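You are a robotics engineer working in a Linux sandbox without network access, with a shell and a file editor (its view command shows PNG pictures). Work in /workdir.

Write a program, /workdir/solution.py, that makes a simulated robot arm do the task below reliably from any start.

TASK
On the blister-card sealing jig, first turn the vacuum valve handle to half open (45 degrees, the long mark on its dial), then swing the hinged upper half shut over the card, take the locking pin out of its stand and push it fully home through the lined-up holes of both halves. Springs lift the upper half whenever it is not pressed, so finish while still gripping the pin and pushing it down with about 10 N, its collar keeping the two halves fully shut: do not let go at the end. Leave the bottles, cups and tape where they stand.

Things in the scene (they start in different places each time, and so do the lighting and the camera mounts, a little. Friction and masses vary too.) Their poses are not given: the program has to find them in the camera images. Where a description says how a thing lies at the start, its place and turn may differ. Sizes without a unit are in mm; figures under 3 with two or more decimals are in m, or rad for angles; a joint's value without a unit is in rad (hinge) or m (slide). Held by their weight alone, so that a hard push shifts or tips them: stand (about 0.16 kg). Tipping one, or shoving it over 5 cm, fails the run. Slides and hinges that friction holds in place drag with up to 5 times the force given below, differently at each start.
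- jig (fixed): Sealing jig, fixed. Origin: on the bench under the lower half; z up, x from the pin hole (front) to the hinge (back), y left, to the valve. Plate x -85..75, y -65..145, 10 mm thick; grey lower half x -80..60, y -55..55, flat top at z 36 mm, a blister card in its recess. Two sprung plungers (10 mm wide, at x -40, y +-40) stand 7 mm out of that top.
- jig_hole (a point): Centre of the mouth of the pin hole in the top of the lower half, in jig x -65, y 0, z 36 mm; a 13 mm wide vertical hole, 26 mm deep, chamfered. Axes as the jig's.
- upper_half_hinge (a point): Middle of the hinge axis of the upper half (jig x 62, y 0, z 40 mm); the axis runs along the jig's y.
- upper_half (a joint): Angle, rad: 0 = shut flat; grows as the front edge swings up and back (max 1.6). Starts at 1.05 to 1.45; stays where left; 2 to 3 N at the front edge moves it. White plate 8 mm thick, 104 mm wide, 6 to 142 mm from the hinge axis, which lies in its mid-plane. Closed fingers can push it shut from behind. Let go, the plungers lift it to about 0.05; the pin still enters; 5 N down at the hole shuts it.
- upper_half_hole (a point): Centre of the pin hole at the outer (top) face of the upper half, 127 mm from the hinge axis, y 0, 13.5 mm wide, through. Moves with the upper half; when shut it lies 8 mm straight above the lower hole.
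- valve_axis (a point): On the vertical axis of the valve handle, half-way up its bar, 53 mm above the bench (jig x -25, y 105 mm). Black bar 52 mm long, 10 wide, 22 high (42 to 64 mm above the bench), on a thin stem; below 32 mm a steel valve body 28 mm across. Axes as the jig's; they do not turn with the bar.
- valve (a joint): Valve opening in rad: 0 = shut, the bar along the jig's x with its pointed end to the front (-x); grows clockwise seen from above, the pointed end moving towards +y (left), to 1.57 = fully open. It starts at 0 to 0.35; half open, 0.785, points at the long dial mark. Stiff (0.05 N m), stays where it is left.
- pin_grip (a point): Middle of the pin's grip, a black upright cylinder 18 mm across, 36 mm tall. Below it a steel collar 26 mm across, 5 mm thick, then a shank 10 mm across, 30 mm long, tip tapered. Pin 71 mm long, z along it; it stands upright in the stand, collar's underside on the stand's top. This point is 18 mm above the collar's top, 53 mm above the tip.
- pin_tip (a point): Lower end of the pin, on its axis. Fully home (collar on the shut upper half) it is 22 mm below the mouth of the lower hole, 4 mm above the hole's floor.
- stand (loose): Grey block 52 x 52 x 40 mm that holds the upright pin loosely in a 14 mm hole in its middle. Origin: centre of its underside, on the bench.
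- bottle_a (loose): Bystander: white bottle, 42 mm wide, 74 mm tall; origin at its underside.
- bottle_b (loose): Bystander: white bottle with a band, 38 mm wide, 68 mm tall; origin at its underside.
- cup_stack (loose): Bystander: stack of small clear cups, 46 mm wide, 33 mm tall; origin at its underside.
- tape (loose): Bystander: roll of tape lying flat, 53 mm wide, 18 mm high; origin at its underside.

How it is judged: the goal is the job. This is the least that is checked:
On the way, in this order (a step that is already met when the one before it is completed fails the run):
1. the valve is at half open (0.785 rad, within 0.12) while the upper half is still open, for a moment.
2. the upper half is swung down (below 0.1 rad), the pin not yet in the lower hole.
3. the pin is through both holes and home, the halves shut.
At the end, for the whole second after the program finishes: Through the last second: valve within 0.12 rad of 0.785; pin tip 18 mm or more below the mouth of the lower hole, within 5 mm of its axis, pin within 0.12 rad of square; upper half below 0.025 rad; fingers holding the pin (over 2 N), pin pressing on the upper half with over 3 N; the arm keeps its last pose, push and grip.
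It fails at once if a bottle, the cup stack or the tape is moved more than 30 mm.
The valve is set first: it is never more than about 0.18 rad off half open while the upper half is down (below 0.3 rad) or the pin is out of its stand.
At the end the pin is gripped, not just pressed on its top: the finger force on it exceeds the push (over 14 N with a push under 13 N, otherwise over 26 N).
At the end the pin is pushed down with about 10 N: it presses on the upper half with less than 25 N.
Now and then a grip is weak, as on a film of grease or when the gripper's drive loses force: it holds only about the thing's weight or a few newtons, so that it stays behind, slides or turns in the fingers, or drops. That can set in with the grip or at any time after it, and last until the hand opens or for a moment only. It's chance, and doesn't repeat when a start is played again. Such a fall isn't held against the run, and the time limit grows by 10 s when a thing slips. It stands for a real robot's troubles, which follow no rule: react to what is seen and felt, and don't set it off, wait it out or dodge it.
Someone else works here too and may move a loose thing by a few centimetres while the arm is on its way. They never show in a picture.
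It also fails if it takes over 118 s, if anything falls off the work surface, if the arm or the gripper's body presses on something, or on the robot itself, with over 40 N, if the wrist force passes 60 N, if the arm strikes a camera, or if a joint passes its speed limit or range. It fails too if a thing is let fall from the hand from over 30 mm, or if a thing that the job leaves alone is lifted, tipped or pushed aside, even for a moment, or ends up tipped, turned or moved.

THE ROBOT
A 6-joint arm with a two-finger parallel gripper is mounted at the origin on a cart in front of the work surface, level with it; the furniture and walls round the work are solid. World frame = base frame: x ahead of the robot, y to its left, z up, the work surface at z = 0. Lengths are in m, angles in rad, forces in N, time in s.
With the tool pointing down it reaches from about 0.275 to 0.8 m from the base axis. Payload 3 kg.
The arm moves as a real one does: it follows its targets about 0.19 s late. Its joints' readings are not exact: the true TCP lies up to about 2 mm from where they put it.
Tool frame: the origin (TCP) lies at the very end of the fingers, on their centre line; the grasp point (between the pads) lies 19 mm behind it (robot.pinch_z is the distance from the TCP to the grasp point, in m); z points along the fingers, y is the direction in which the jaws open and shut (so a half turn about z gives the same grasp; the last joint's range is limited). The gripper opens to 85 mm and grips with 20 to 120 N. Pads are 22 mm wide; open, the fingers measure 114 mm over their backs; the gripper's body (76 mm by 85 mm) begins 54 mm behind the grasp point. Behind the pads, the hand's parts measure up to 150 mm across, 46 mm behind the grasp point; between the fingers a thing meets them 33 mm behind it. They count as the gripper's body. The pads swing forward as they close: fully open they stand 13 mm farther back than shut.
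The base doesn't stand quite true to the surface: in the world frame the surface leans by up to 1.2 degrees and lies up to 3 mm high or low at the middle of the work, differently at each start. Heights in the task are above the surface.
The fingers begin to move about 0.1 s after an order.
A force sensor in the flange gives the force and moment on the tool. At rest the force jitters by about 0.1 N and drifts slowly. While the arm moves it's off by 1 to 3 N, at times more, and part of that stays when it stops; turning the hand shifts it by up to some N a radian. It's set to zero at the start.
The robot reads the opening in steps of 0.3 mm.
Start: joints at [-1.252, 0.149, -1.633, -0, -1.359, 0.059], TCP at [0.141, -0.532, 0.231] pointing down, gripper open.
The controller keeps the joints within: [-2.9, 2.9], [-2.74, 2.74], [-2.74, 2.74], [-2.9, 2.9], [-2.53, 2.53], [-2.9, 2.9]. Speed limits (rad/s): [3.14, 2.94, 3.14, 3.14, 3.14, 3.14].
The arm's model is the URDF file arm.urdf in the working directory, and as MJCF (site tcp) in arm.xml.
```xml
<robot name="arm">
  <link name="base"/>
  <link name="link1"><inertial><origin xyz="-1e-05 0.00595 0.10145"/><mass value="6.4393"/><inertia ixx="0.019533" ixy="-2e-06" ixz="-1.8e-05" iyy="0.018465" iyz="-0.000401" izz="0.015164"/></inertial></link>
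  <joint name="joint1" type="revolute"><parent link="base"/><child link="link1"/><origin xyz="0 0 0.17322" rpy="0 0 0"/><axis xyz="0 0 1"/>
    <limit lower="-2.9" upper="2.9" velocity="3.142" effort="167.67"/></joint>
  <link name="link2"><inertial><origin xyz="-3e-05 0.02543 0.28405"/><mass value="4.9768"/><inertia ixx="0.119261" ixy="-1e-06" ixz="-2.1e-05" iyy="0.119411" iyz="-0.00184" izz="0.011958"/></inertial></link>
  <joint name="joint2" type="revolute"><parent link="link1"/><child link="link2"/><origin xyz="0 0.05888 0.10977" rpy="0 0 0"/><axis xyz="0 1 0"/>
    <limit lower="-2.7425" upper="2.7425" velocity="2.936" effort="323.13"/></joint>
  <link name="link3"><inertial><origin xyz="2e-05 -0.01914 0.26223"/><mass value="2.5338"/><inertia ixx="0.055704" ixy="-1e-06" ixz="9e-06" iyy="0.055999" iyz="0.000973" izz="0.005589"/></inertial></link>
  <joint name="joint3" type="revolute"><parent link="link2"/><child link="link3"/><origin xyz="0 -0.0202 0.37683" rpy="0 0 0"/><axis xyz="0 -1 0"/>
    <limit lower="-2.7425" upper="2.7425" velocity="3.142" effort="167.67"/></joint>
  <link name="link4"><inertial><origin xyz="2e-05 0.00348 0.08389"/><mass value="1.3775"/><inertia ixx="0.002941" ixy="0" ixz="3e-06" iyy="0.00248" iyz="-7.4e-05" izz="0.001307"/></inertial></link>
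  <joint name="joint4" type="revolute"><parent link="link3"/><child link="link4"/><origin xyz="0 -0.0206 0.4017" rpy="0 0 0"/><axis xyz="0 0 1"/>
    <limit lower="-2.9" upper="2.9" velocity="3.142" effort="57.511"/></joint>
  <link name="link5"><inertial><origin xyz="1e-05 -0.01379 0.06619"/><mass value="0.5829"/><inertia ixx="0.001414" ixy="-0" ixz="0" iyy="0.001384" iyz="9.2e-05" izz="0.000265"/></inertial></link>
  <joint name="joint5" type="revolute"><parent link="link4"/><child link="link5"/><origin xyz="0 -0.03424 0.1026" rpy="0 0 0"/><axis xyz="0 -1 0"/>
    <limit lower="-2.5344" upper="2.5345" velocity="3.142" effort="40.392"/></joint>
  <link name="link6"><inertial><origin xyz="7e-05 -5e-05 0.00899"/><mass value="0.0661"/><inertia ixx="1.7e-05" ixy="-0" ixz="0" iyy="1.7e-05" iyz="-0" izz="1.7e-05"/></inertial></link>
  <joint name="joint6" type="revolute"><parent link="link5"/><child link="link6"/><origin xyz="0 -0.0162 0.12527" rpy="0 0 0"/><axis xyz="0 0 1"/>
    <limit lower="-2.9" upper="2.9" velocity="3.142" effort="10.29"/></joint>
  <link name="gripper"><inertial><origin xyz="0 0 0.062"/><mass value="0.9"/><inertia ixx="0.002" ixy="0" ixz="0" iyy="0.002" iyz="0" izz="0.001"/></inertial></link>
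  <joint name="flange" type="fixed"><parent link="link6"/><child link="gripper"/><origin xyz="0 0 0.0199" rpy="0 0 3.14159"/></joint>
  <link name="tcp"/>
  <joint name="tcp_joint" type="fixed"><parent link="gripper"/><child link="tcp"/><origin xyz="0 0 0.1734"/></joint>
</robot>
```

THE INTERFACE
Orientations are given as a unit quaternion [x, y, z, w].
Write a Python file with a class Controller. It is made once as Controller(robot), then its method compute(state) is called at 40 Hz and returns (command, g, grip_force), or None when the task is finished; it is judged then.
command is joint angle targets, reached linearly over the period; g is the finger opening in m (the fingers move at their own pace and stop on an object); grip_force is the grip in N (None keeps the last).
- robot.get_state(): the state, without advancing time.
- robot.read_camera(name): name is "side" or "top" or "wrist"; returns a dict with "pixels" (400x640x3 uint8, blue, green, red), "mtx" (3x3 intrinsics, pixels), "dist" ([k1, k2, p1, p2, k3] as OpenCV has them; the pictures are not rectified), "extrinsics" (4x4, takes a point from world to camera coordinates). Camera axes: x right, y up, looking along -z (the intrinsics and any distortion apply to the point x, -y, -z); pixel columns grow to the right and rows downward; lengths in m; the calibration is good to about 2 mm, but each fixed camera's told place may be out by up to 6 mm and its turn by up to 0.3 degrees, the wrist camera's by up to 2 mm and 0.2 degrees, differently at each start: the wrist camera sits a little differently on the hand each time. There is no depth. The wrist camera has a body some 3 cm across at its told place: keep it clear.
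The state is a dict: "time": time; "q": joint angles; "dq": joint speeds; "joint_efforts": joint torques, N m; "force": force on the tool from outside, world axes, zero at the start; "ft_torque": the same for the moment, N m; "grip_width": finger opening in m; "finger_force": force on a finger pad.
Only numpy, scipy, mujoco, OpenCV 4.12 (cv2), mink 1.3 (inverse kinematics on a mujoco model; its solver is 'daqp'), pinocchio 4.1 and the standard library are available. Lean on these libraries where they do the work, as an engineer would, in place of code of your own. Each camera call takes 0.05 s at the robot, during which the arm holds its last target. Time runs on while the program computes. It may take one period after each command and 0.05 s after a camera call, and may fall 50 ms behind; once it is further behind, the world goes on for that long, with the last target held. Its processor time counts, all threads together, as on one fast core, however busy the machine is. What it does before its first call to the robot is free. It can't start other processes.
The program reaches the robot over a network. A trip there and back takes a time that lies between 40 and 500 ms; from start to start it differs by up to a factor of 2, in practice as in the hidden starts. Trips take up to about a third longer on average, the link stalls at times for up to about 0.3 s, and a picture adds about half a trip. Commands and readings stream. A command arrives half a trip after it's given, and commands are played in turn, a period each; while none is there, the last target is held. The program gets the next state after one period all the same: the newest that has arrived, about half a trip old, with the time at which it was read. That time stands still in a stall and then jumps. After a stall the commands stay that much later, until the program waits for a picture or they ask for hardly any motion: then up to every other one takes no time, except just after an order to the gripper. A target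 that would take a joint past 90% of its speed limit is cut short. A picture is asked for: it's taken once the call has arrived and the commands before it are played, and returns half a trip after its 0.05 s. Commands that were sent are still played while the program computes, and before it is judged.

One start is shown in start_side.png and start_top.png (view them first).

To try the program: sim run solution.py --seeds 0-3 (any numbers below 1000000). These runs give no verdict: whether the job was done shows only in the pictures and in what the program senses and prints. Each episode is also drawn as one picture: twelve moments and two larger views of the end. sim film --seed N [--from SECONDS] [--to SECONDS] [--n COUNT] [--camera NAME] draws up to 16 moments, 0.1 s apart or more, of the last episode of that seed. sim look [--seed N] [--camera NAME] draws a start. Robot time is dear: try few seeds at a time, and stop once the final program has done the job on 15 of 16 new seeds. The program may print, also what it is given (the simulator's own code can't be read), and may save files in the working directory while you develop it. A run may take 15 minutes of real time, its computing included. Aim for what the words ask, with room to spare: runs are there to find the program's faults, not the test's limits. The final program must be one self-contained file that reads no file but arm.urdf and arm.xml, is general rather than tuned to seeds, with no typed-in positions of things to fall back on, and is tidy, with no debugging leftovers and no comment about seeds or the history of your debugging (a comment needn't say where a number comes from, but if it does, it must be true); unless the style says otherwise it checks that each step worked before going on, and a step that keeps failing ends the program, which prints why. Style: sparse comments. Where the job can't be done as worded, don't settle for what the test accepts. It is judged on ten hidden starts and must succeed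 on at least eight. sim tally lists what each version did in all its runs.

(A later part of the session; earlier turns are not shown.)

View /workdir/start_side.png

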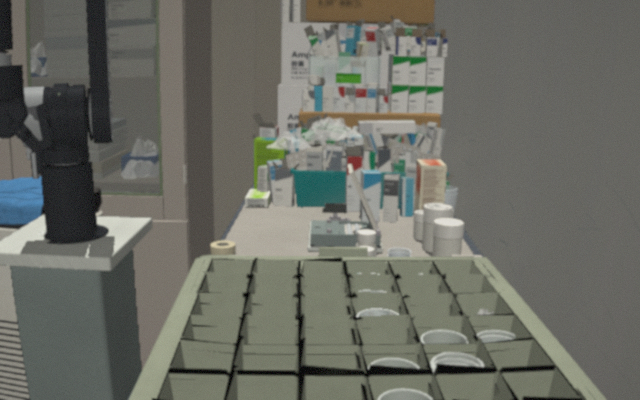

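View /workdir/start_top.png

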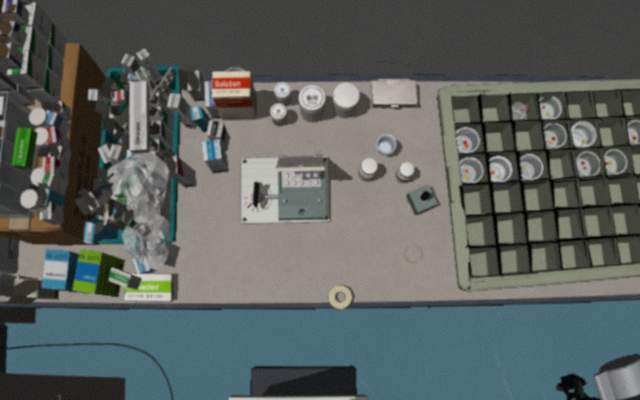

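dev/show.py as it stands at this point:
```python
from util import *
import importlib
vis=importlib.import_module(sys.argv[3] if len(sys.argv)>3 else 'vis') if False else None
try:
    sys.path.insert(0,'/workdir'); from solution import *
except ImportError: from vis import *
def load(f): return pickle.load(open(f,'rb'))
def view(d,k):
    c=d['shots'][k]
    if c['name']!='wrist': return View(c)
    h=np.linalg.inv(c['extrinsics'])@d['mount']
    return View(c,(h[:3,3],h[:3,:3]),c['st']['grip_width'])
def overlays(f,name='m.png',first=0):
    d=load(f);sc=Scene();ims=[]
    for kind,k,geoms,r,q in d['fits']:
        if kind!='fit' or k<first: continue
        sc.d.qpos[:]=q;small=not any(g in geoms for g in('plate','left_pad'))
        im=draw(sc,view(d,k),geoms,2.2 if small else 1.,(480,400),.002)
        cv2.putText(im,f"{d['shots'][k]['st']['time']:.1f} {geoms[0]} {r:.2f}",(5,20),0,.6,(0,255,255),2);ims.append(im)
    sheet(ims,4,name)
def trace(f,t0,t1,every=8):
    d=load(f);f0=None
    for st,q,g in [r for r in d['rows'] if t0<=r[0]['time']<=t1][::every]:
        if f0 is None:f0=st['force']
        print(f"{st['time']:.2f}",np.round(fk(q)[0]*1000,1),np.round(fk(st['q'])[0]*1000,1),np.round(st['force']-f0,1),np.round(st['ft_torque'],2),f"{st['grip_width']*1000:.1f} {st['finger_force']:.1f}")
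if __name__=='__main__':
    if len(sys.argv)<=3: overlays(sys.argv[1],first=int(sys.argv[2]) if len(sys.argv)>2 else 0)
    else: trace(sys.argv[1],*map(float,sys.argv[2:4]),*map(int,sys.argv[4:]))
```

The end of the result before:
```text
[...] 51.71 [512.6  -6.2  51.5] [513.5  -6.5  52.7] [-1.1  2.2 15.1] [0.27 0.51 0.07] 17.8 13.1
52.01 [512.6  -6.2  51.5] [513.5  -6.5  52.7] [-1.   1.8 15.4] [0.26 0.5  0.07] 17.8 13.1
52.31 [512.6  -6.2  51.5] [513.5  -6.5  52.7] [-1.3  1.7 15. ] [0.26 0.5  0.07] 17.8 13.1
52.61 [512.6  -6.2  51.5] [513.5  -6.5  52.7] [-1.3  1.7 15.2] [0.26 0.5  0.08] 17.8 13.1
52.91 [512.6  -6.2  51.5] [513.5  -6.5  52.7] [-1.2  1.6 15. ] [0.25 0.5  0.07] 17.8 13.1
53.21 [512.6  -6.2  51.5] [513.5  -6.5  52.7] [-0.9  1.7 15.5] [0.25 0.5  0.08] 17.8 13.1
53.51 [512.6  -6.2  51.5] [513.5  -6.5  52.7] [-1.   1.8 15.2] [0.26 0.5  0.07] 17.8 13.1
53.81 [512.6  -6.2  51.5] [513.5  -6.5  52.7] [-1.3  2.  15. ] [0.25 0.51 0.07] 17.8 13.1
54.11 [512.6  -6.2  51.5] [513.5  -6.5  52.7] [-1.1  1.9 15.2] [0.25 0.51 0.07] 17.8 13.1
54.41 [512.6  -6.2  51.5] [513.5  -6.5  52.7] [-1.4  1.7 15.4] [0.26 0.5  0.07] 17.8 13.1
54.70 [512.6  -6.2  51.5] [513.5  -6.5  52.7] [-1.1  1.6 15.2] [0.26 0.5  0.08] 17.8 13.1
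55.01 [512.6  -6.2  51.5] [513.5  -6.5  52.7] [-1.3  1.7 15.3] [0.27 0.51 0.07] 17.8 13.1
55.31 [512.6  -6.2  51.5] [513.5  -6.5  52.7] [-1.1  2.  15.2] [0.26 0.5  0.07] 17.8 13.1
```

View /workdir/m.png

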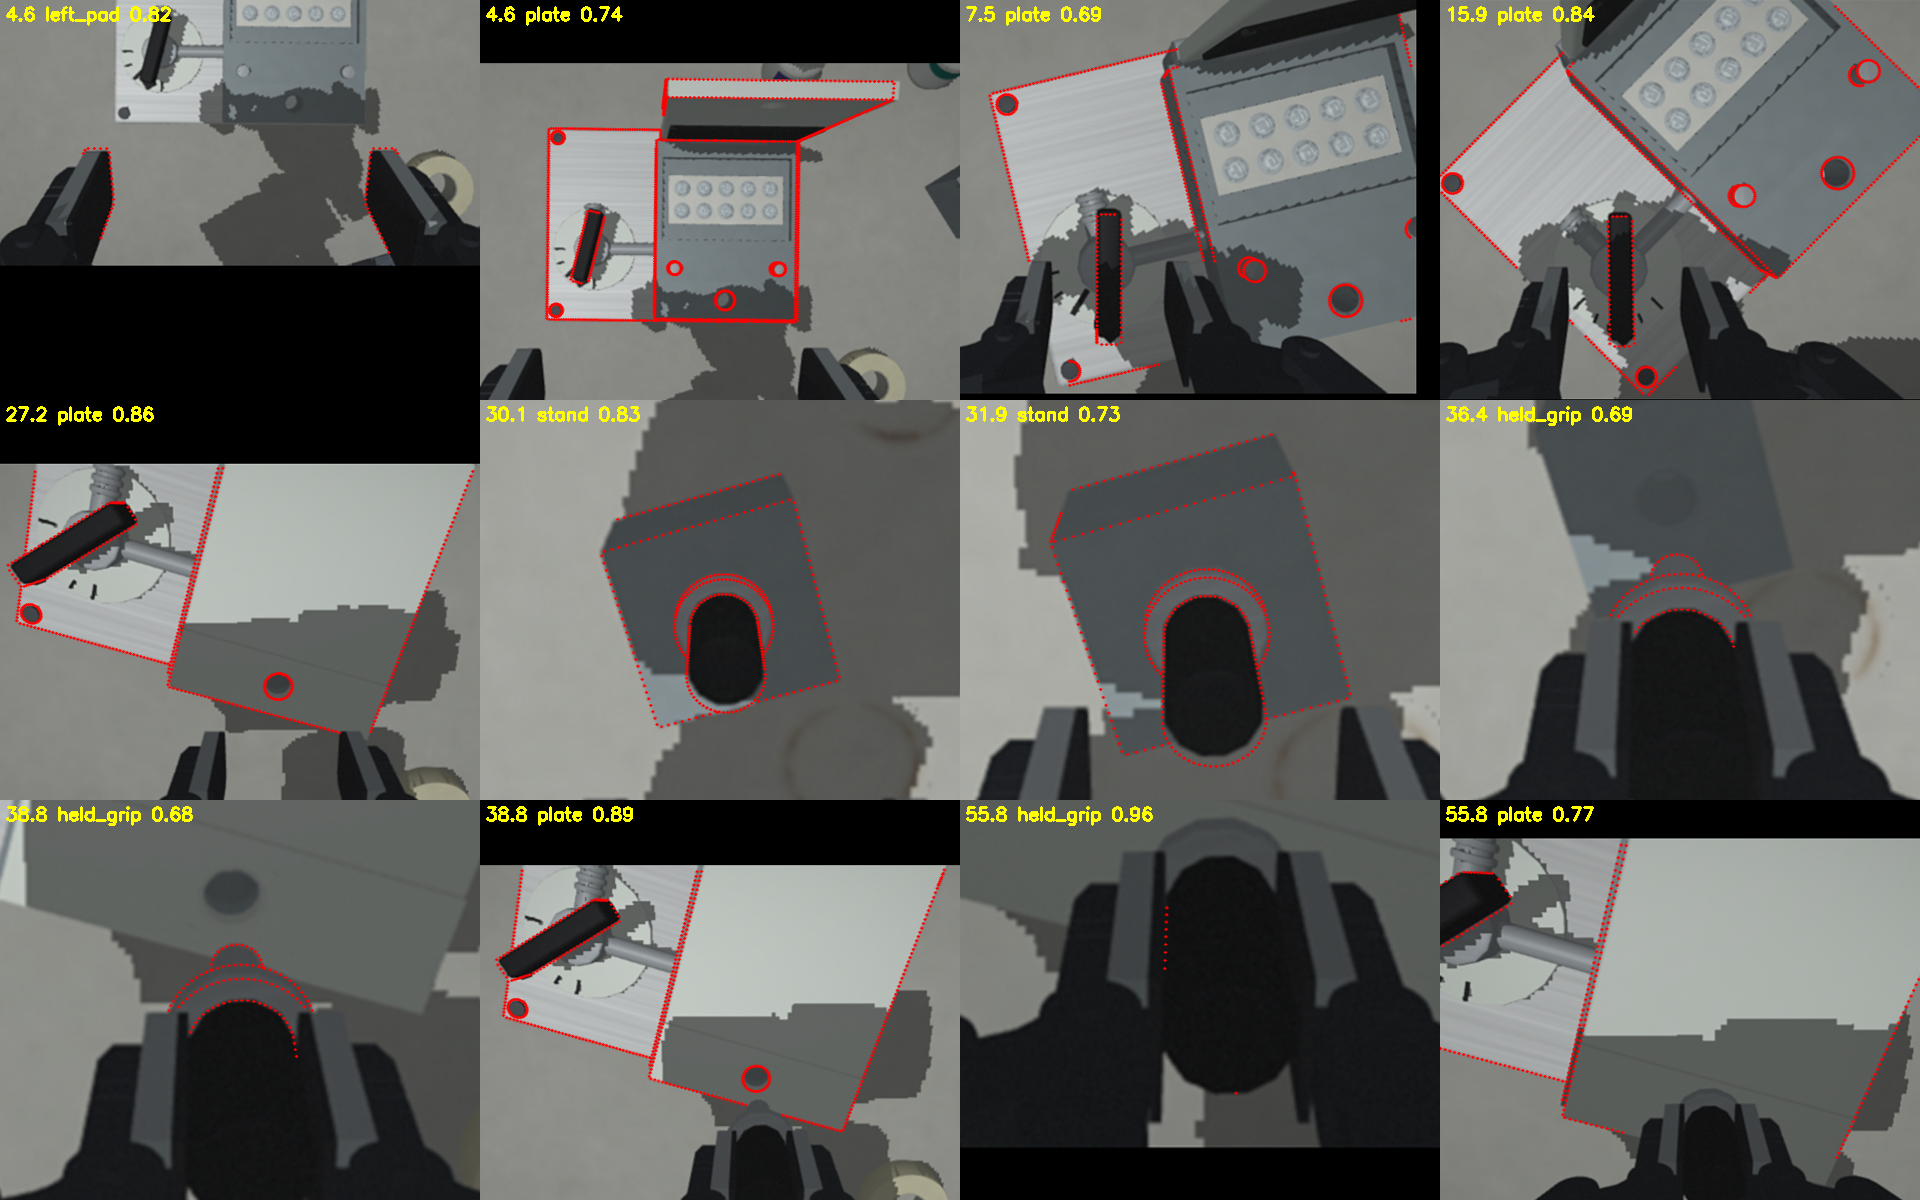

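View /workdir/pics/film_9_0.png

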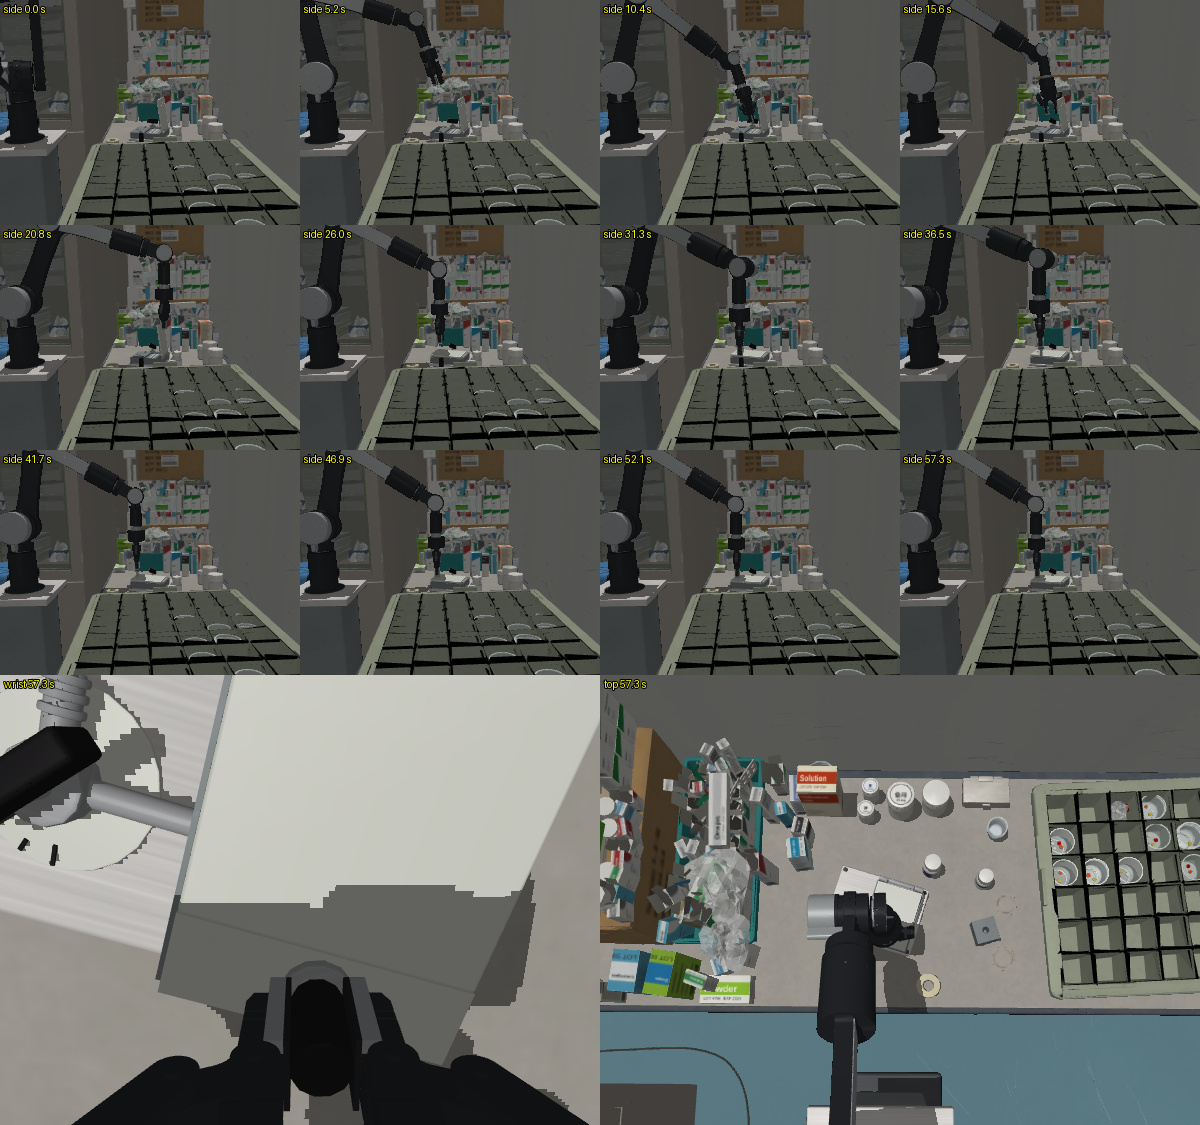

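```bash
cd /workdir; python - <<'E'
import sys;sys.path.insert(0,'dev')
from show import *
for f,t0,t1 in (('data/r_18239_1299.pkl',9.3,11.6),('data/r_18231_1300.pkl',8.7,13.5)):
    d=load(f);f0=None
    for st,q,g in [r for r in d['rows'] if t0<=r[0]['time']<=t1][::4]:
        if f0 is None:f0=st['force'];q0=st['q']
        print(f"{st['time']:.2f}",np.round((q-q0)*1000,0),np.round((st['q']-q0)*1000,1),np.round(fk(st['q'])[0]*1000,1),np.round(st['force']-f0,1),np.round(st['joint_efforts'][:3],0),f"{st['grip_width']*1000:.1f} {st['finger_force']:.1f}")
    print()
E
python dev/show.py data/r_18239_1299.pkl 36 40 6; python dev/show.py data/r_18231_1300.pkl 42.5 48 6
```

```text
9.31 [-0.  0. -0.  0.  0. -0.] [0. 0. 0. 0. 0. 0.] [584.4  82.   49.7] [0. 0. 0.] [11. -2.  6.] 39.4 0.0
9.42 [-0.  0. -0.  0.  0. -0.] [-0.  0. -0. -0.  0. -0.] [584.4  82.   49.7] [ 0.1  0.3 -0.4] [11. -1.  6.] 24.1 0.0
9.45 [-0.  0. -0.  0.  0. -0.] [-0. -0. -0. -0.  0.  0.] [584.4  82.   49.7] [ 0.   0.3 -0.4] [11. -1.  6.] 19.2 0.0
9.62 [-0.  0. -0.  0.  0. -0.] [-0.  -0.1 -0.  -0.2 -0.3  0.1] [584.3  81.9  49.7] [-8.9 -2.3  9.5] [11. -1.  6.] 9.4 33.7
9.72 [-0.  0. -0.  0.  0. -0.] [-0.  -0.1 -0.  -0.2 -0.3  0.1] [584.4  81.9  49.8] [-9.  -2.5  9.5] [11. -1.  6.] 9.4 33.7
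9.81 [-0.  0. -0.  0.  0. -0.] [-0.  -0.1 -0.  -0.2 -0.3  0.1] [584.3  81.9  49.8] [-9.  -2.7  9.6] [11. -1.  6.] 9.4 33.7
9.92 [-0.  0. -0.  0. -0.  0.] [-0.  -0.1 -0.  -0.2 -0.3  0.1] [584.4  81.9  49.8] [-9.  -2.5  9.6] [11. -1.  6.] 9.4 33.7
10.02 [-0.  1.  0. -0. -0.  1.] [-0.  -0.1 -0.  -0.2 -0.3  0.1] [584.4  81.9  49.8] [-9.3 -2.6  9.8] [11. -1.  6.] 9.4 33.7
10.12 [ 0.  1.  1. -1. -2.  6.] [-0.  -0.1 -0.  -0.2 -0.3  0.1] [584.4  81.9  49.8] [-8.6 -2.7  9.7] [11. -1.  6.] 9.4 33.7
10.22 [ 1.  2.  2. -3. -4. 15.] [-0.  -0.1 -0.  -0.2 -0.3  0.1] [584.4  81.9  49.8] [-9.  -2.7  9.6] [11. -1.  6.] 9.4 33.7
10.32 [ 3.  4.  4. -5. -8. 29.] [-0.  -0.1 -0.  -0.2 -0.3  0.6] [584.3  81.9  49.7] [-9.  -2.9  9.6] [11. -0.  6.] 9.4 33.7
10.41 [  5.   7.   8.  -9. -14.  50.] [-0.  -0.1 -0.  -0.2 -0.3  1.7] [584.4  81.9  49.8] [-9.2 -2.5  9.7] [12.  1.  7.] 9.4 33.7
10.52 [  7.  11.  12. -13. -22.  76.] [-0.  -0.1 -0.1 -0.4 -0.3  5.2] [584.4  81.8  49.8] [-9.8 -1.1  9. ] [14.  5.  9.] 9.4 33.7
10.62 [ 10.  16.  18. -18. -32. 107.] [ 0.9  0.6  0.1 -3.  -0.9 13. ] [584.4  81.8  49.7] [-14.3  -1.1  23.8] [12.  6. 13.] 9.4 35.8
10.72 [ 13.  21.  24. -23. -43. 143.] [ 2.2  1.4  0.2 -6.8 -2.3 25.9] [584.3  81.8  49.6] [-9.  -0.8 31.4] [12. 11. 19.] 9.4 36.6
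10.82 [ 17.  28.  32. -28. -56. 183.] [  4.    3.1   1.9 -10.8  -6.   44.2] [584.3  81.8  49.6] [-6.1 -1.  28.3] [12. 13. 19.] 9.4 36.2
10.92 [ 20.  35.  41. -32. -71. 225.] [  6.2   6.5   5.8 -14.7 -13.   68.2] [584.3  81.8  49.6] [-5.7 -0.  27.7] [12. 12. 19.] 9.4 36.3
11.02 [ 24.  43.  50. -36. -86. 268.] [  9.   10.9  10.9 -19.2 -22.1  97.5] [584.3  81.7  49.6] [-5.5 -0.2 27.7] [12. 12. 19.] 9.4 36.2
11.11 [  27.   51.   61.  -38. -103.  311.] [ 11.8  15.6  16.6 -23.6 -31.9 128.5] [584.2  81.7  49.6] [-6.1 -0.4 27.1] [12. 12. 19.] 9.4 36.2
11.22 [  30.   59.   71.  -40. -119.  353.] [ 15.4  22.2  24.5 -28.8 -45.3 169.2] [584.2  81.6  49.6] [-6.   1.1 26.1] [12. 12. 19.] 9.4 36.2
11.32 [  32.   67.   82.  -41. -135.  393.] [ 18.9  29.1  33.  -33.1 -59.2 209.6] [584.1  81.5  49.6] [-4.8  0.4 27.1] [12. 12. 19.] 9.4 36.1
11.41 [  34.   76.   93.  -41. -150.  430.] [ 22.1  36.   41.5 -36.5 -72.9 248.1] [584.1  81.5  49.6] [-3.6  0.8 26.5] [11. 11. 19.] 9.4 36.1
11.52 [  36.   83.  103.  -40. -164.  464.] [ 25.7  44.6  52.3 -39.7 -90.  294.2] [584.   81.4  49.6] [-3.4  1.6 26.9] [11. 11. 18.] 9.4 36.1

8.72 [ 0.  0. -0.  0.  0. -0.] [0. 0. 0. 0. 0. 0.] [535.2 113.5  48.5] [0. 0. 0.] [12.  2.  6.] 30.4 0.0
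8.81 [ 0.  0. -0.  0.  0. -0.] [-0. -0. -0. -0.  0.  0.] [535.2 113.5  48.5] [0.3 0.3 0.2] [12.  3.  6.] 16.8 0.0
8.92 [ 0.  0. -0.  0.  0. -0.] [-0.  -0.1 -0.  -0.5 -0.1  0.1] [535.2 113.4  48.6] [-5.6 -1.9  7.8] [12.  4.  6.] 9.4 33.4
9.01 [ 0.  0. -0.  0.  0. -0.] [-0.  -0.1 -0.  -0.5 -0.1  0.1] [535.2 113.4  48.5] [-5.3 -2.2  8.1] [12.  4.  6.] 9.4 33.5
9.12 [ 0.  0. -0.  0.  0. -0.] [-0.  -0.1 -0.  -0.5 -0.1  0.1] [535.2 113.4  48.6] [-5.1 -2.2  8. ] [12.  4.  6.] 9.4 33.5
9.21 [ 0.  0. -0.  0.  0. -0.] [-0.  -0.1 -0.  -0.5 -0.1  0.1] [535.2 113.4  48.5] [-5.4 -2.3  8. ] [12.  4.  6.] 9.4 33.5
9.32 [ 0.  0. -0. -0.  0.  0.] [-0.  -0.1 -0.  -0.5 -0.1  0.1] [535.2 113.4  48.6] [-5.4 -2.   7.8] [12.  4.  6.] 9.4 33.5
9.41 [ 0.  0. -0. -1.  0.  1.] [-0.  -0.1 -0.  -0.5 -0.1  0.1] [535.2 113.4  48.6] [-5.1 -2.   8.4] [12.  4.  6.] 9.4 33.5
9.51 [ 1.  0. -0. -3.  0.  8.] [-0.  -0.1 -0.  -0.5 -0.1  0.1] [535.2 113.4  48.6] [-5.3 -2.2  7.9] [12.  4.  6.] 9.4 33.5
9.61 [ 3.  0. -1. -9.  0. 23.] [-0.  -0.1 -0.  -0.5 -0.1  0.1] [535.2 113.4  48.6] [-5.2 -2.1  8. ] [12.  4.  6.] 9.4 33.5
9.71 [  6.   0.  -2. -19.   1.  47.] [-0.  -0.1 -0.  -0.6 -0.1  1.2] [535.2 113.4  48.6] [-4.9 -2.   8. ] [13.  3.  6.] 9.4 33.4
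9.81 [ 10.   1.  -3. -33.   1.  83.] [ 0.3 -0.1 -0.1 -1.7 -0.2  5.6] [535.2 113.3  48.6] [-6.6 -0.9  6.6] [12.  4.  5.] 9.4 33.2
9.91 [ 16.   1.  -4. -52.   0. 130.] [ 1.8 -0.1 -0.5 -6.3 -0.1 16.4] [535.2 113.3  48.6] [-4.2 -0.8  6.1] [12.  4.  6.] 9.4 33.1
10.02 [ 24.   2.  -6. -75.  -1. 188.] [  4.5  -0.   -1.3 -14.7  -0.   37.9] [535.2 113.3  48.6] [-1.2 -0.1  2.6] [13.  4.  5.] 9.4 32.7
10.11 [  32.    3.   -7. -102.   -3.  256.] [  7.9  -0.   -2.3 -25.7   0.3  65.5] [535.2 113.3  48.6] [-1.1 -0.7  2. ] [13.  6.  6.] 9.4 32.4
10.21 [  41.    6.   -7. -131.   -7.  332.] [ 13.    0.3  -3.7 -41.7   0.6 105.8] [535.2 113.2  48.6] [-1. -1.  5.] [13.  4.  6.] 9.4 32.8
10.31 [  51.    9.   -7. -161.  -13.  413.] [ 19.3   1.   -5.  -62.    0.2 157. ] [535.3 113.1  48.5] [-9.4 -2.6 12.2] [13.  5.  6.] 9.4 34.2
10.42 [  61.   13.   -5. -192.  -21.  497.] [ 27.5   2.   -6.9 -88.1  -0.2 223.9] [535.4 113.1  48.5] [-17.7  -4.5  18.8] [14.  8.  9.] 9.4 35.5
10.51 [  71.   18.   -2. -221.  -31.  582.] [  35.3    3.4   -7.7 -113.    -2.8  288.4] [535.4 113.   48.5] [-14.2  -4.3  16.2] [13.  8.  8.] 9.4 35.1
10.61 [  81.   24.    2. -247.  -43.  664.] [  44.7    6.    -7.8 -142.2   -7.5  365.3] [535.4 112.9  48.5] [-13.5  -4.5  17.2] [13.  8.  9.] 9.4 35.3
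10.71 [  90.   30.    7. -271.  -56.  743.] [  54.5    9.    -7.7 -172.7  -13.   446.6] [535.4 112.7  48.5] [-13.   -4.3  24.9] [13. 12. 13.] 9.4 36.1
10.82 [  98.   37.   12. -292.  -70.  815.] [  65.2   12.7   -7.4 -205.9  -19.7  536.9] [535.3 112.6  48.4] [-9.5 -2.2 35.8] [13. 18. 19.] 9.4 37.5
10.91 [ 105.   43.   18. -308.  -84.  880.] [  74.1   16.8   -5.3 -231.9  -28.5  612.7] [535.3 112.5  48.5] [-6.7 -3.3 30.7] [13. 18. 19.] 9.4 36.7
11.01 [ 111.   50.   25. -322.  -97.  937.] [  83.4   22.8   -0.9 -257.4  -40.7  692.7] [535.3 112.3  48.5] [-6.9 -3.7 31.4] [13. 17. 18.] 9.4 36.8
11.11 [ 116.   56.   31. -332. -108.  985.] [  92.1   29.3    4.3 -279.9  -54.   768. ] [535.3 112.2  48.5] [-6.9 -3.5 31.3] [13. 16. 18.] 9.4 36.8
11.21 [ 120.   61.   36. -340. -119. 1023.] [  99.9   36.    10.2 -299.   -67.7  836.9] [535.3 112.1  48.5] [-6.7 -4.2 32. ] [12. 16. 18.] 9.4 36.8
11.32 [ 123.   65.   40. -345. -127. 1053.] [ 107.3   43.2   16.9 -315.9  -82.1  903. ] [535.2 111.9  48.5] [-5.8 -2.3 32.2] [12. 15. 17.] 9.4 36.7
11.41 [ 126.   68.   43. -349. -133. 1074.] [ 112.7   48.9   22.4 -327.2  -93.6  951.3] [535.2 111.8  48.5] [-5.8 -3.6 31.3] [12. 15. 17.] 9.4 36.7
11.51 [ 127.   70.   45. -351. -136. 1088.] [ 117.5   54.5   28.  -336.9 -104.7  995.5] [535.2 111.7  48.5] [-5.3 -4.  31.4] [12. 14. 17.] 9.4 36.8
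11.62 [ 128.   71.   47. -353. -139. 1095.] [ 121.5   59.6   33.2 -344.5 -114.7 1033.4] [535.1 111.7  48.5] [-6.8 -3.7 31.3] [11. 14. 17.] 9.4 36.8
11.71 [ 128.   72.   47. -353. -139. 1098.] [ 124.1   63.    36.7 -349.1 -121.3 1057.6] [535.1 111.6  48.5] [-6.  -4.1 31.4] [11. 13. 16.] 9.4 36.8
11.82 [ 128.   72.   47. -353. -139. 1098.] [ 126.1   65.9   39.7 -352.7 -126.9 1077.5] [535.1 111.6  48.5] [-6.1 -3.9 31.7] [11. 13. 16.] 9.4 36.8
11.91 [ 128.   72.   47. -353. -139. 1098.] [ 127.2   67.4   41.3 -354.5 -129.9 1087.9] [535.1 111.6  48.5] [-5.6 -3.7 31.9] [11. 13. 16.] 9.4 36.8
12.01 [ 128.   72.   47. -353. -139. 1098.] [ 127.8   68.3   42.2 -355.6 -131.6 1093.9] [535.1 111.5  48.5] [-5.2 -4.4 32. ] [11. 13. 16.] 9.4 36.8
12.11 [ 128.   72.   47. -353. -139. 1098.] [ 128.1   68.6   42.6 -356.  -132.2 1096.4] [535.1 111.5  48.5] [-5.5 -4.4 31.8] [11. 13. 17.] 9.4 36.7
12.22 [ 128.   72.   47. -353. -139. 1098.] [ 128.1   68.7   42.7 -356.1 -132.4 1097.4] [535.1 111.5  48.5] [-4.9 -3.9 31.7] [11. 14. 17.] 9.4 36.7
12.31 [ 128.   72.   47. -353. -139. 1098.] [ 128.2   68.7   42.7 -356.2 -132.5 1097.7] [535.1 111.5  48.5] [-5.2 -3.8 31.7] [11. 14. 17.] 9.4 36.7
12.41 [ 128.   72.   47. -353. -139. 1098.] [ 128.2   68.8   42.7 -356.2 -132.5 1097.8] [535.1 111.5  48.5] [-5.4 -4.1 31.9] [11. 14. 17.] 9.4 36.7
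12.51 [ 128.   72.   47. -353. -139. 1098.] [ 128.2   68.8   42.7 -356.2 -132.5 1097.8] [535.1 111.5  48.5] [-5.2 -4.  31.8] [11. 14. 17.] 9.4 36.7
12.61 [ 128.   72.   47. -353. -139. 1098.] [ 128.2   68.8   42.7 -356.2 -132.5 1097.8] [535.1 111.5  48.5] [-5.2 -3.8 32. ] [11. 14. 17.] 9.4 36.7
12.71 [ 128.   72.   47. -353. -139. 1098.] [ 128.2   68.8   42.7 -356.2 -132.5 1097.8] [535.1 111.5  48.5] [-5.  -4.1 32.3] [11. 14. 17.] 9.4 36.7
12.81 [ 128.   72.   47. -353. -139. 1098.] [ 128.2   68.8   42.7 -356.2 -132.5 1097.8] [535.1 111.5  48.5] [-5.3 -3.7 31.9] [11. 14. 17.] 9.4 36.7
12.91 [ 128.   72.   47. -353. -139. 1098.] [ 128.2   68.8   42.7 -356.2 -132.5 1097.8] [535.1 111.5  48.5] [-5.3 -3.9 31.7] [11. 14. 17.] 9.4 36.7
13.01 [ 128.   72.   47. -353. -139. 1098.] [ 128.2   68.7   42.7 -356.2 -132.5 1097.8] [535.1 111.5  48.5] [-5.5 -4.1 31.8] [11. 14. 17.] 9.4 36.7
13.11 [ 128.   72.   47. -353. -139. 1098.] [ 128.2   68.8   42.7 -356.2 -132.5 1097.8] [535.1 111.5  48.5] [-5.3 -3.8 32.1] [11. 14. 17.] 9.4 36.7
13.21 [ 128.   72.   47. -353. -139. 1098.] [ 128.2   68.8   42.7 -356.2 -132.5 1097.8] [535.1 111.5  48.5] [-5.4 -4.  32.3] [11. 14. 17.] 9.4 36.7
13.31 [ 128.   72.   47. -353. -139. 1098.] [ 128.2   68.8   42.7 -356.2 -132.5 1097.8] [535.1 111.5  48.5] [-5.2 -4.1 32.1] [11. 14. 17.] 9.4 36.7
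13.41 [ 128.   72.   47. -353. -139. 1098.] [ 128.2   68.8   42.7 -356.2 -132.5 1097.8] [535.1 111.5  48.5] [-5.4 -4.1 31.7] [11. 14. 17.] 9.4 36.7

36.40 [ 536.7 -233.8  126. ] [ 536.6 -233.8  125.9] [0. 0. 0.] [-0.11  0.27  0.07] 16.4 49.3
36.55 [ 536.2 -229.9  125.9] [ 536.7 -233.8  125.9] [-0.2  0.3  0.1] [-0.11  0.27  0.07] 16.4 49.3
36.69 [ 534.7 -215.8  125.6] [ 536.7 -233.9  125.9] [-0.1  0.6 -0.1] [-0.12  0.28  0.07] 16.4 49.2
36.85 [ 532.  -189.8  125.1] [ 536.8 -233.8  126.4] [-0.7 -0.4  0.6] [-0.15  0.28  0.07] 17.4 13.1
37.00 [ 528.2 -154.2  124.5] [ 538.6 -228.9  129.2] [ 0.7 -1.1  0.4] [-0.19  0.24  0.06] 17.4 13.1
37.15 [ 523.9 -113.6  123.7] [ 534.1 -211.4  127.2] [-1.6 -0.7  0.2] [-0.16  0.3   0.07] 17.4 13.1
37.30 [519.7 -74.  122.9] [ 531.1 -183.8  125.7] [-0.5 -1.4 -0.5] [-0.17  0.28  0.08] 17.4 13.1
37.45 [516.3 -41.1 122.3] [ 527.4 -148.3  125.3] [-0.1 -1.1 -0. ] [-0.15  0.25  0.06] 17.4 13.1
37.60 [513.9 -19.  121.9] [ 523.3 -109.1  124.8] [-0.9 -0.6 -1.4] [-0.14  0.26  0.06] 17.4 13.1
37.75 [512.8  -8.7 121.7] [519.3 -71.6 124.3] [ 0.  -0.4 -0.1] [-0.11  0.26  0.06] 17.4 13.1
37.90 [512.7  -7.  121.7] [516.1 -40.8 123.9] [-1.5 -0.9  2. ] [-0.11  0.28  0.07] 17.4 13.1
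38.05 [512.7  -7.  121.7] [514.  -19.6 123.2] [-0.7 -0.3 -0.6] [-0.09  0.27  0.06] 17.4 13.1
38.20 [512.7  -7.  121.7] [513.   -9.9 122.3] [ 0.1 -0.8  1.2] [-0.13  0.27  0.06] 17.4 13.1
38.35 [512.7  -7.  121.7] [512.7  -7.8 121.9] [ 0.6 -0.1  0.4] [-0.12  0.24  0.06] 17.4 13.1
38.96 [512.6  -6.9 117.8] [512.6  -7.  121.6] [ 0.7 -0.   0.1] [-0.14  0.26  0.06] 17.4 13.1
39.11 [512.6  -6.8 102.8] [512.6  -7.  121.6] [ 0.1  0.3 -0.3] [-0.13  0.25  0.07] 17.4 13.1
39.26 [512.6  -6.7  96.9] [512.7  -7.  121.4] [ 0.1 -0.1 -0.1] [-0.14  0.26  0.06] 17.4 13.1
39.41 [512.6  -6.7  96.9] [514.3  -6.7 118.2] [-0.1 -0.9  1.1] [-0.15  0.26  0.06] 17.4 13.1
39.56 [512.6  -6.7  96.9] [513.6  -6.5 104.9] [ 0.6  0.4 -0.8] [-0.1   0.25  0.06] 17.4 13.1
39.70 [512.6  -6.7  96.9] [512.4  -6.4  98.1] [ 0.1 -0.1  0.4] [-0.12  0.27  0.06] 17.4 13.1
39.86 [512.6  -6.7  96.9] [512.8  -6.4  97.4] [-0.3  0.4  0.8] [-0.1   0.27  0.08] 17.4 13.1
42.50 [521.5   0.9  67.9] [521.6   0.8  70.8] [0. 0. 0.] [ 0.05 -0.02  0.11] 16.4 49.2
42.65 [521.4   0.9  66.7] [521.5   0.8  69.6] [-0.6  0.   0.2] [ 0.04 -0.03  0.1 ] 16.4 49.2
42.80 [521.4   0.9  65.5] [521.5   0.8  68.4] [-0.1 -1.4 -0.4] [ 0.04 -0.01  0.08] 16.4 49.2
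42.95 [521.4   0.9  64.3] [521.5   0.8  67.2] [-0.5  0.   0.2] [ 0.03 -0.04  0.1 ] 16.4 49.2
43.11 [521.4   0.9  63.1] [521.5   0.8  65.9] [-0.9  0.2  0.1] [ 0.04 -0.03  0.1 ] 16.4 49.2
43.25 [521.4   0.9  61.9] [521.5   0.8  64.8] [-0.6  0.6  0.3] [ 0.04 -0.03  0.1 ] 16.4 49.2
43.40 [521.3   0.9  60.7] [521.4   0.8  63.6] [-0.4 -0.2  0.1] [ 0.05 -0.03  0.1 ] 16.4 49.2
43.55 [521.3   0.9  59.5] [521.4   0.8  62.4] [0.5 0.1 3.2] [ 0.04 -0.    0.11] 16.4 49.4
43.70 [521.3   0.9  58.3] [521.7   0.8  61.8] [-0.6 -0.9  5. ] [-0.01  0.26  0.1 ] 16.4 49.6
43.86 [521.3   0.9  58.1] [521.8   0.9  60.3] [ 0.9 -0.7  6.1] [-0.03 -0.02  0.11] 16.4 49.6
44.00 [521.3   0.9  57.8] [521.7   0.8  59. ] [ 0.4 -1.2  6.9] [-0.07 -0.14  0.1 ] 16.4 49.6
44.15 [521.3   0.9  57.6] [521.7   0.8  58.4] [ 0.7 -0.7  7. ] [-0.1  -0.1   0.11] 16.4 49.7
44.30 [521.3   0.9  57.4] [521.6   0.8  58.2] [ 0.3 -1.   6.7] [-0.11 -0.06  0.1 ] 16.4 49.8
44.45 [521.3   0.9  57.2] [521.6   0.8  57.9] [-0.  -0.9  7.3] [-0.13 -0.04  0.1 ] 16.4 49.9
44.60 [521.3   0.9  56.9] [521.6   0.8  57.7] [ 0.2 -1.   6.8] [-0.14 -0.    0.11] 16.4 49.9
44.75 [521.3   0.8  56.7] [521.5   0.8  57.5] [-0.4 -1.3  6.8] [-0.13  0.03  0.11] 16.4 49.9
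44.90 [521.3   0.8  56.5] [521.5   0.8  57.3] [-0.3 -1.8  7.5] [-0.16  0.04  0.1 ] 16.4 49.9
45.05 [521.3   0.8  56.3] [521.5   0.8  57.1] [-0.2 -2.1  7.5] [-0.17  0.04  0.1 ] 16.4 49.9
45.20 [521.2   0.8  56. ] [521.5   0.8  56.9] [-0.8 -1.5  8.1] [-0.17  0.07  0.09] 16.4 49.9
45.35 [521.2   0.8  55.8] [521.5   0.8  56.6] [-0.4 -1.7  8.4] [-0.19  0.07  0.1 ] 16.4 49.9
45.51 [521.2   0.8  55.6] [521.5   0.8  56.4] [-0.5 -1.5  7.9] [-0.2   0.08  0.1 ] 16.4 49.9
45.65 [521.2   0.8  55.4] [521.4   0.8  56.2] [-0.8 -1.5  8.2] [-0.21  0.1   0.09] 16.4 49.9
45.80 [521.2   0.8  55.1] [521.4   0.8  56. ] [-0.8 -2.2  8. ] [-0.22  0.09  0.09] 16.4 49.9
45.95 [521.2   0.8  54.9] [521.4   0.8  55.8] [-1.1 -2.1  8.7] [-0.22  0.1   0.1 ] 16.4 49.9
46.10 [521.2   0.8  54.7] [521.4   0.8  55.6] [-1.2 -1.5  8.3] [-0.22  0.12  0.09] 16.4 49.9
46.25 [521.2   0.8  54.5] [521.4   0.8  55.4] [-2.2 -2.3 10.3] [-0.24  0.18  0.08] 16.4 50.1
46.40 [521.2   0.8  54.5] [521.4   0.8  55.3] [-2.4 -1.9 12.2] [-0.24  0.3   0.08] 16.4 50.3
46.55 [521.2   0.8  54.5] [521.4   0.8  55.3] [-2.9 -2.4 14.3] [-0.25  0.38  0.1 ] 16.4 50.5
46.70 [521.2   0.8  54.5] [521.4   0.8  55.3] [-3.4 -2.6 14.6] [-0.25  0.42  0.1 ] 16.4 50.6
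46.85 [521.2   0.8  54.5] [521.4   0.8  55.3] [-3.3 -2.4 14.3] [-0.25  0.43  0.09] 16.4 50.6
47.00 [521.2   0.8  54.5] [521.4   0.8  55.3] [-3.1 -2.2 14.7] [-0.26  0.43  0.09] 16.4 50.6
47.15 [521.2   0.8  54.5] [521.4   0.8  55.3] [-3.1 -2.5 14.3] [-0.25  0.42  0.08] 16.4 50.6
47.31 [521.2   0.8  54.5] [521.4   0.8  55.3] [-3.1 -2.5 14.3] [-0.25  0.43  0.08] 16.4 50.6
47.45 [521.2   0.8  54.5] [521.4   0.8  55.3] [-3.4 -2.3 14.5] [-0.24  0.43  0.09] 16.4 50.6
47.60 [521.2   0.8  54.5] [521.4   0.8  55.3] [-3.3 -2.1 14.5] [-0.27  0.44  0.09] 16.4 50.6
47.75 [521.2   0.8  54.5] [521.4   0.8  55.3] [-3.  -2.6 14.4] [-0.25  0.43  0.09] 16.4 50.6
47.90 [521.2   0.8  54.5] [521.4   0.8  55.3] [-3.3 -2.4 14.6] [-0.26  0.43  0.09] 16.4 50.6
```

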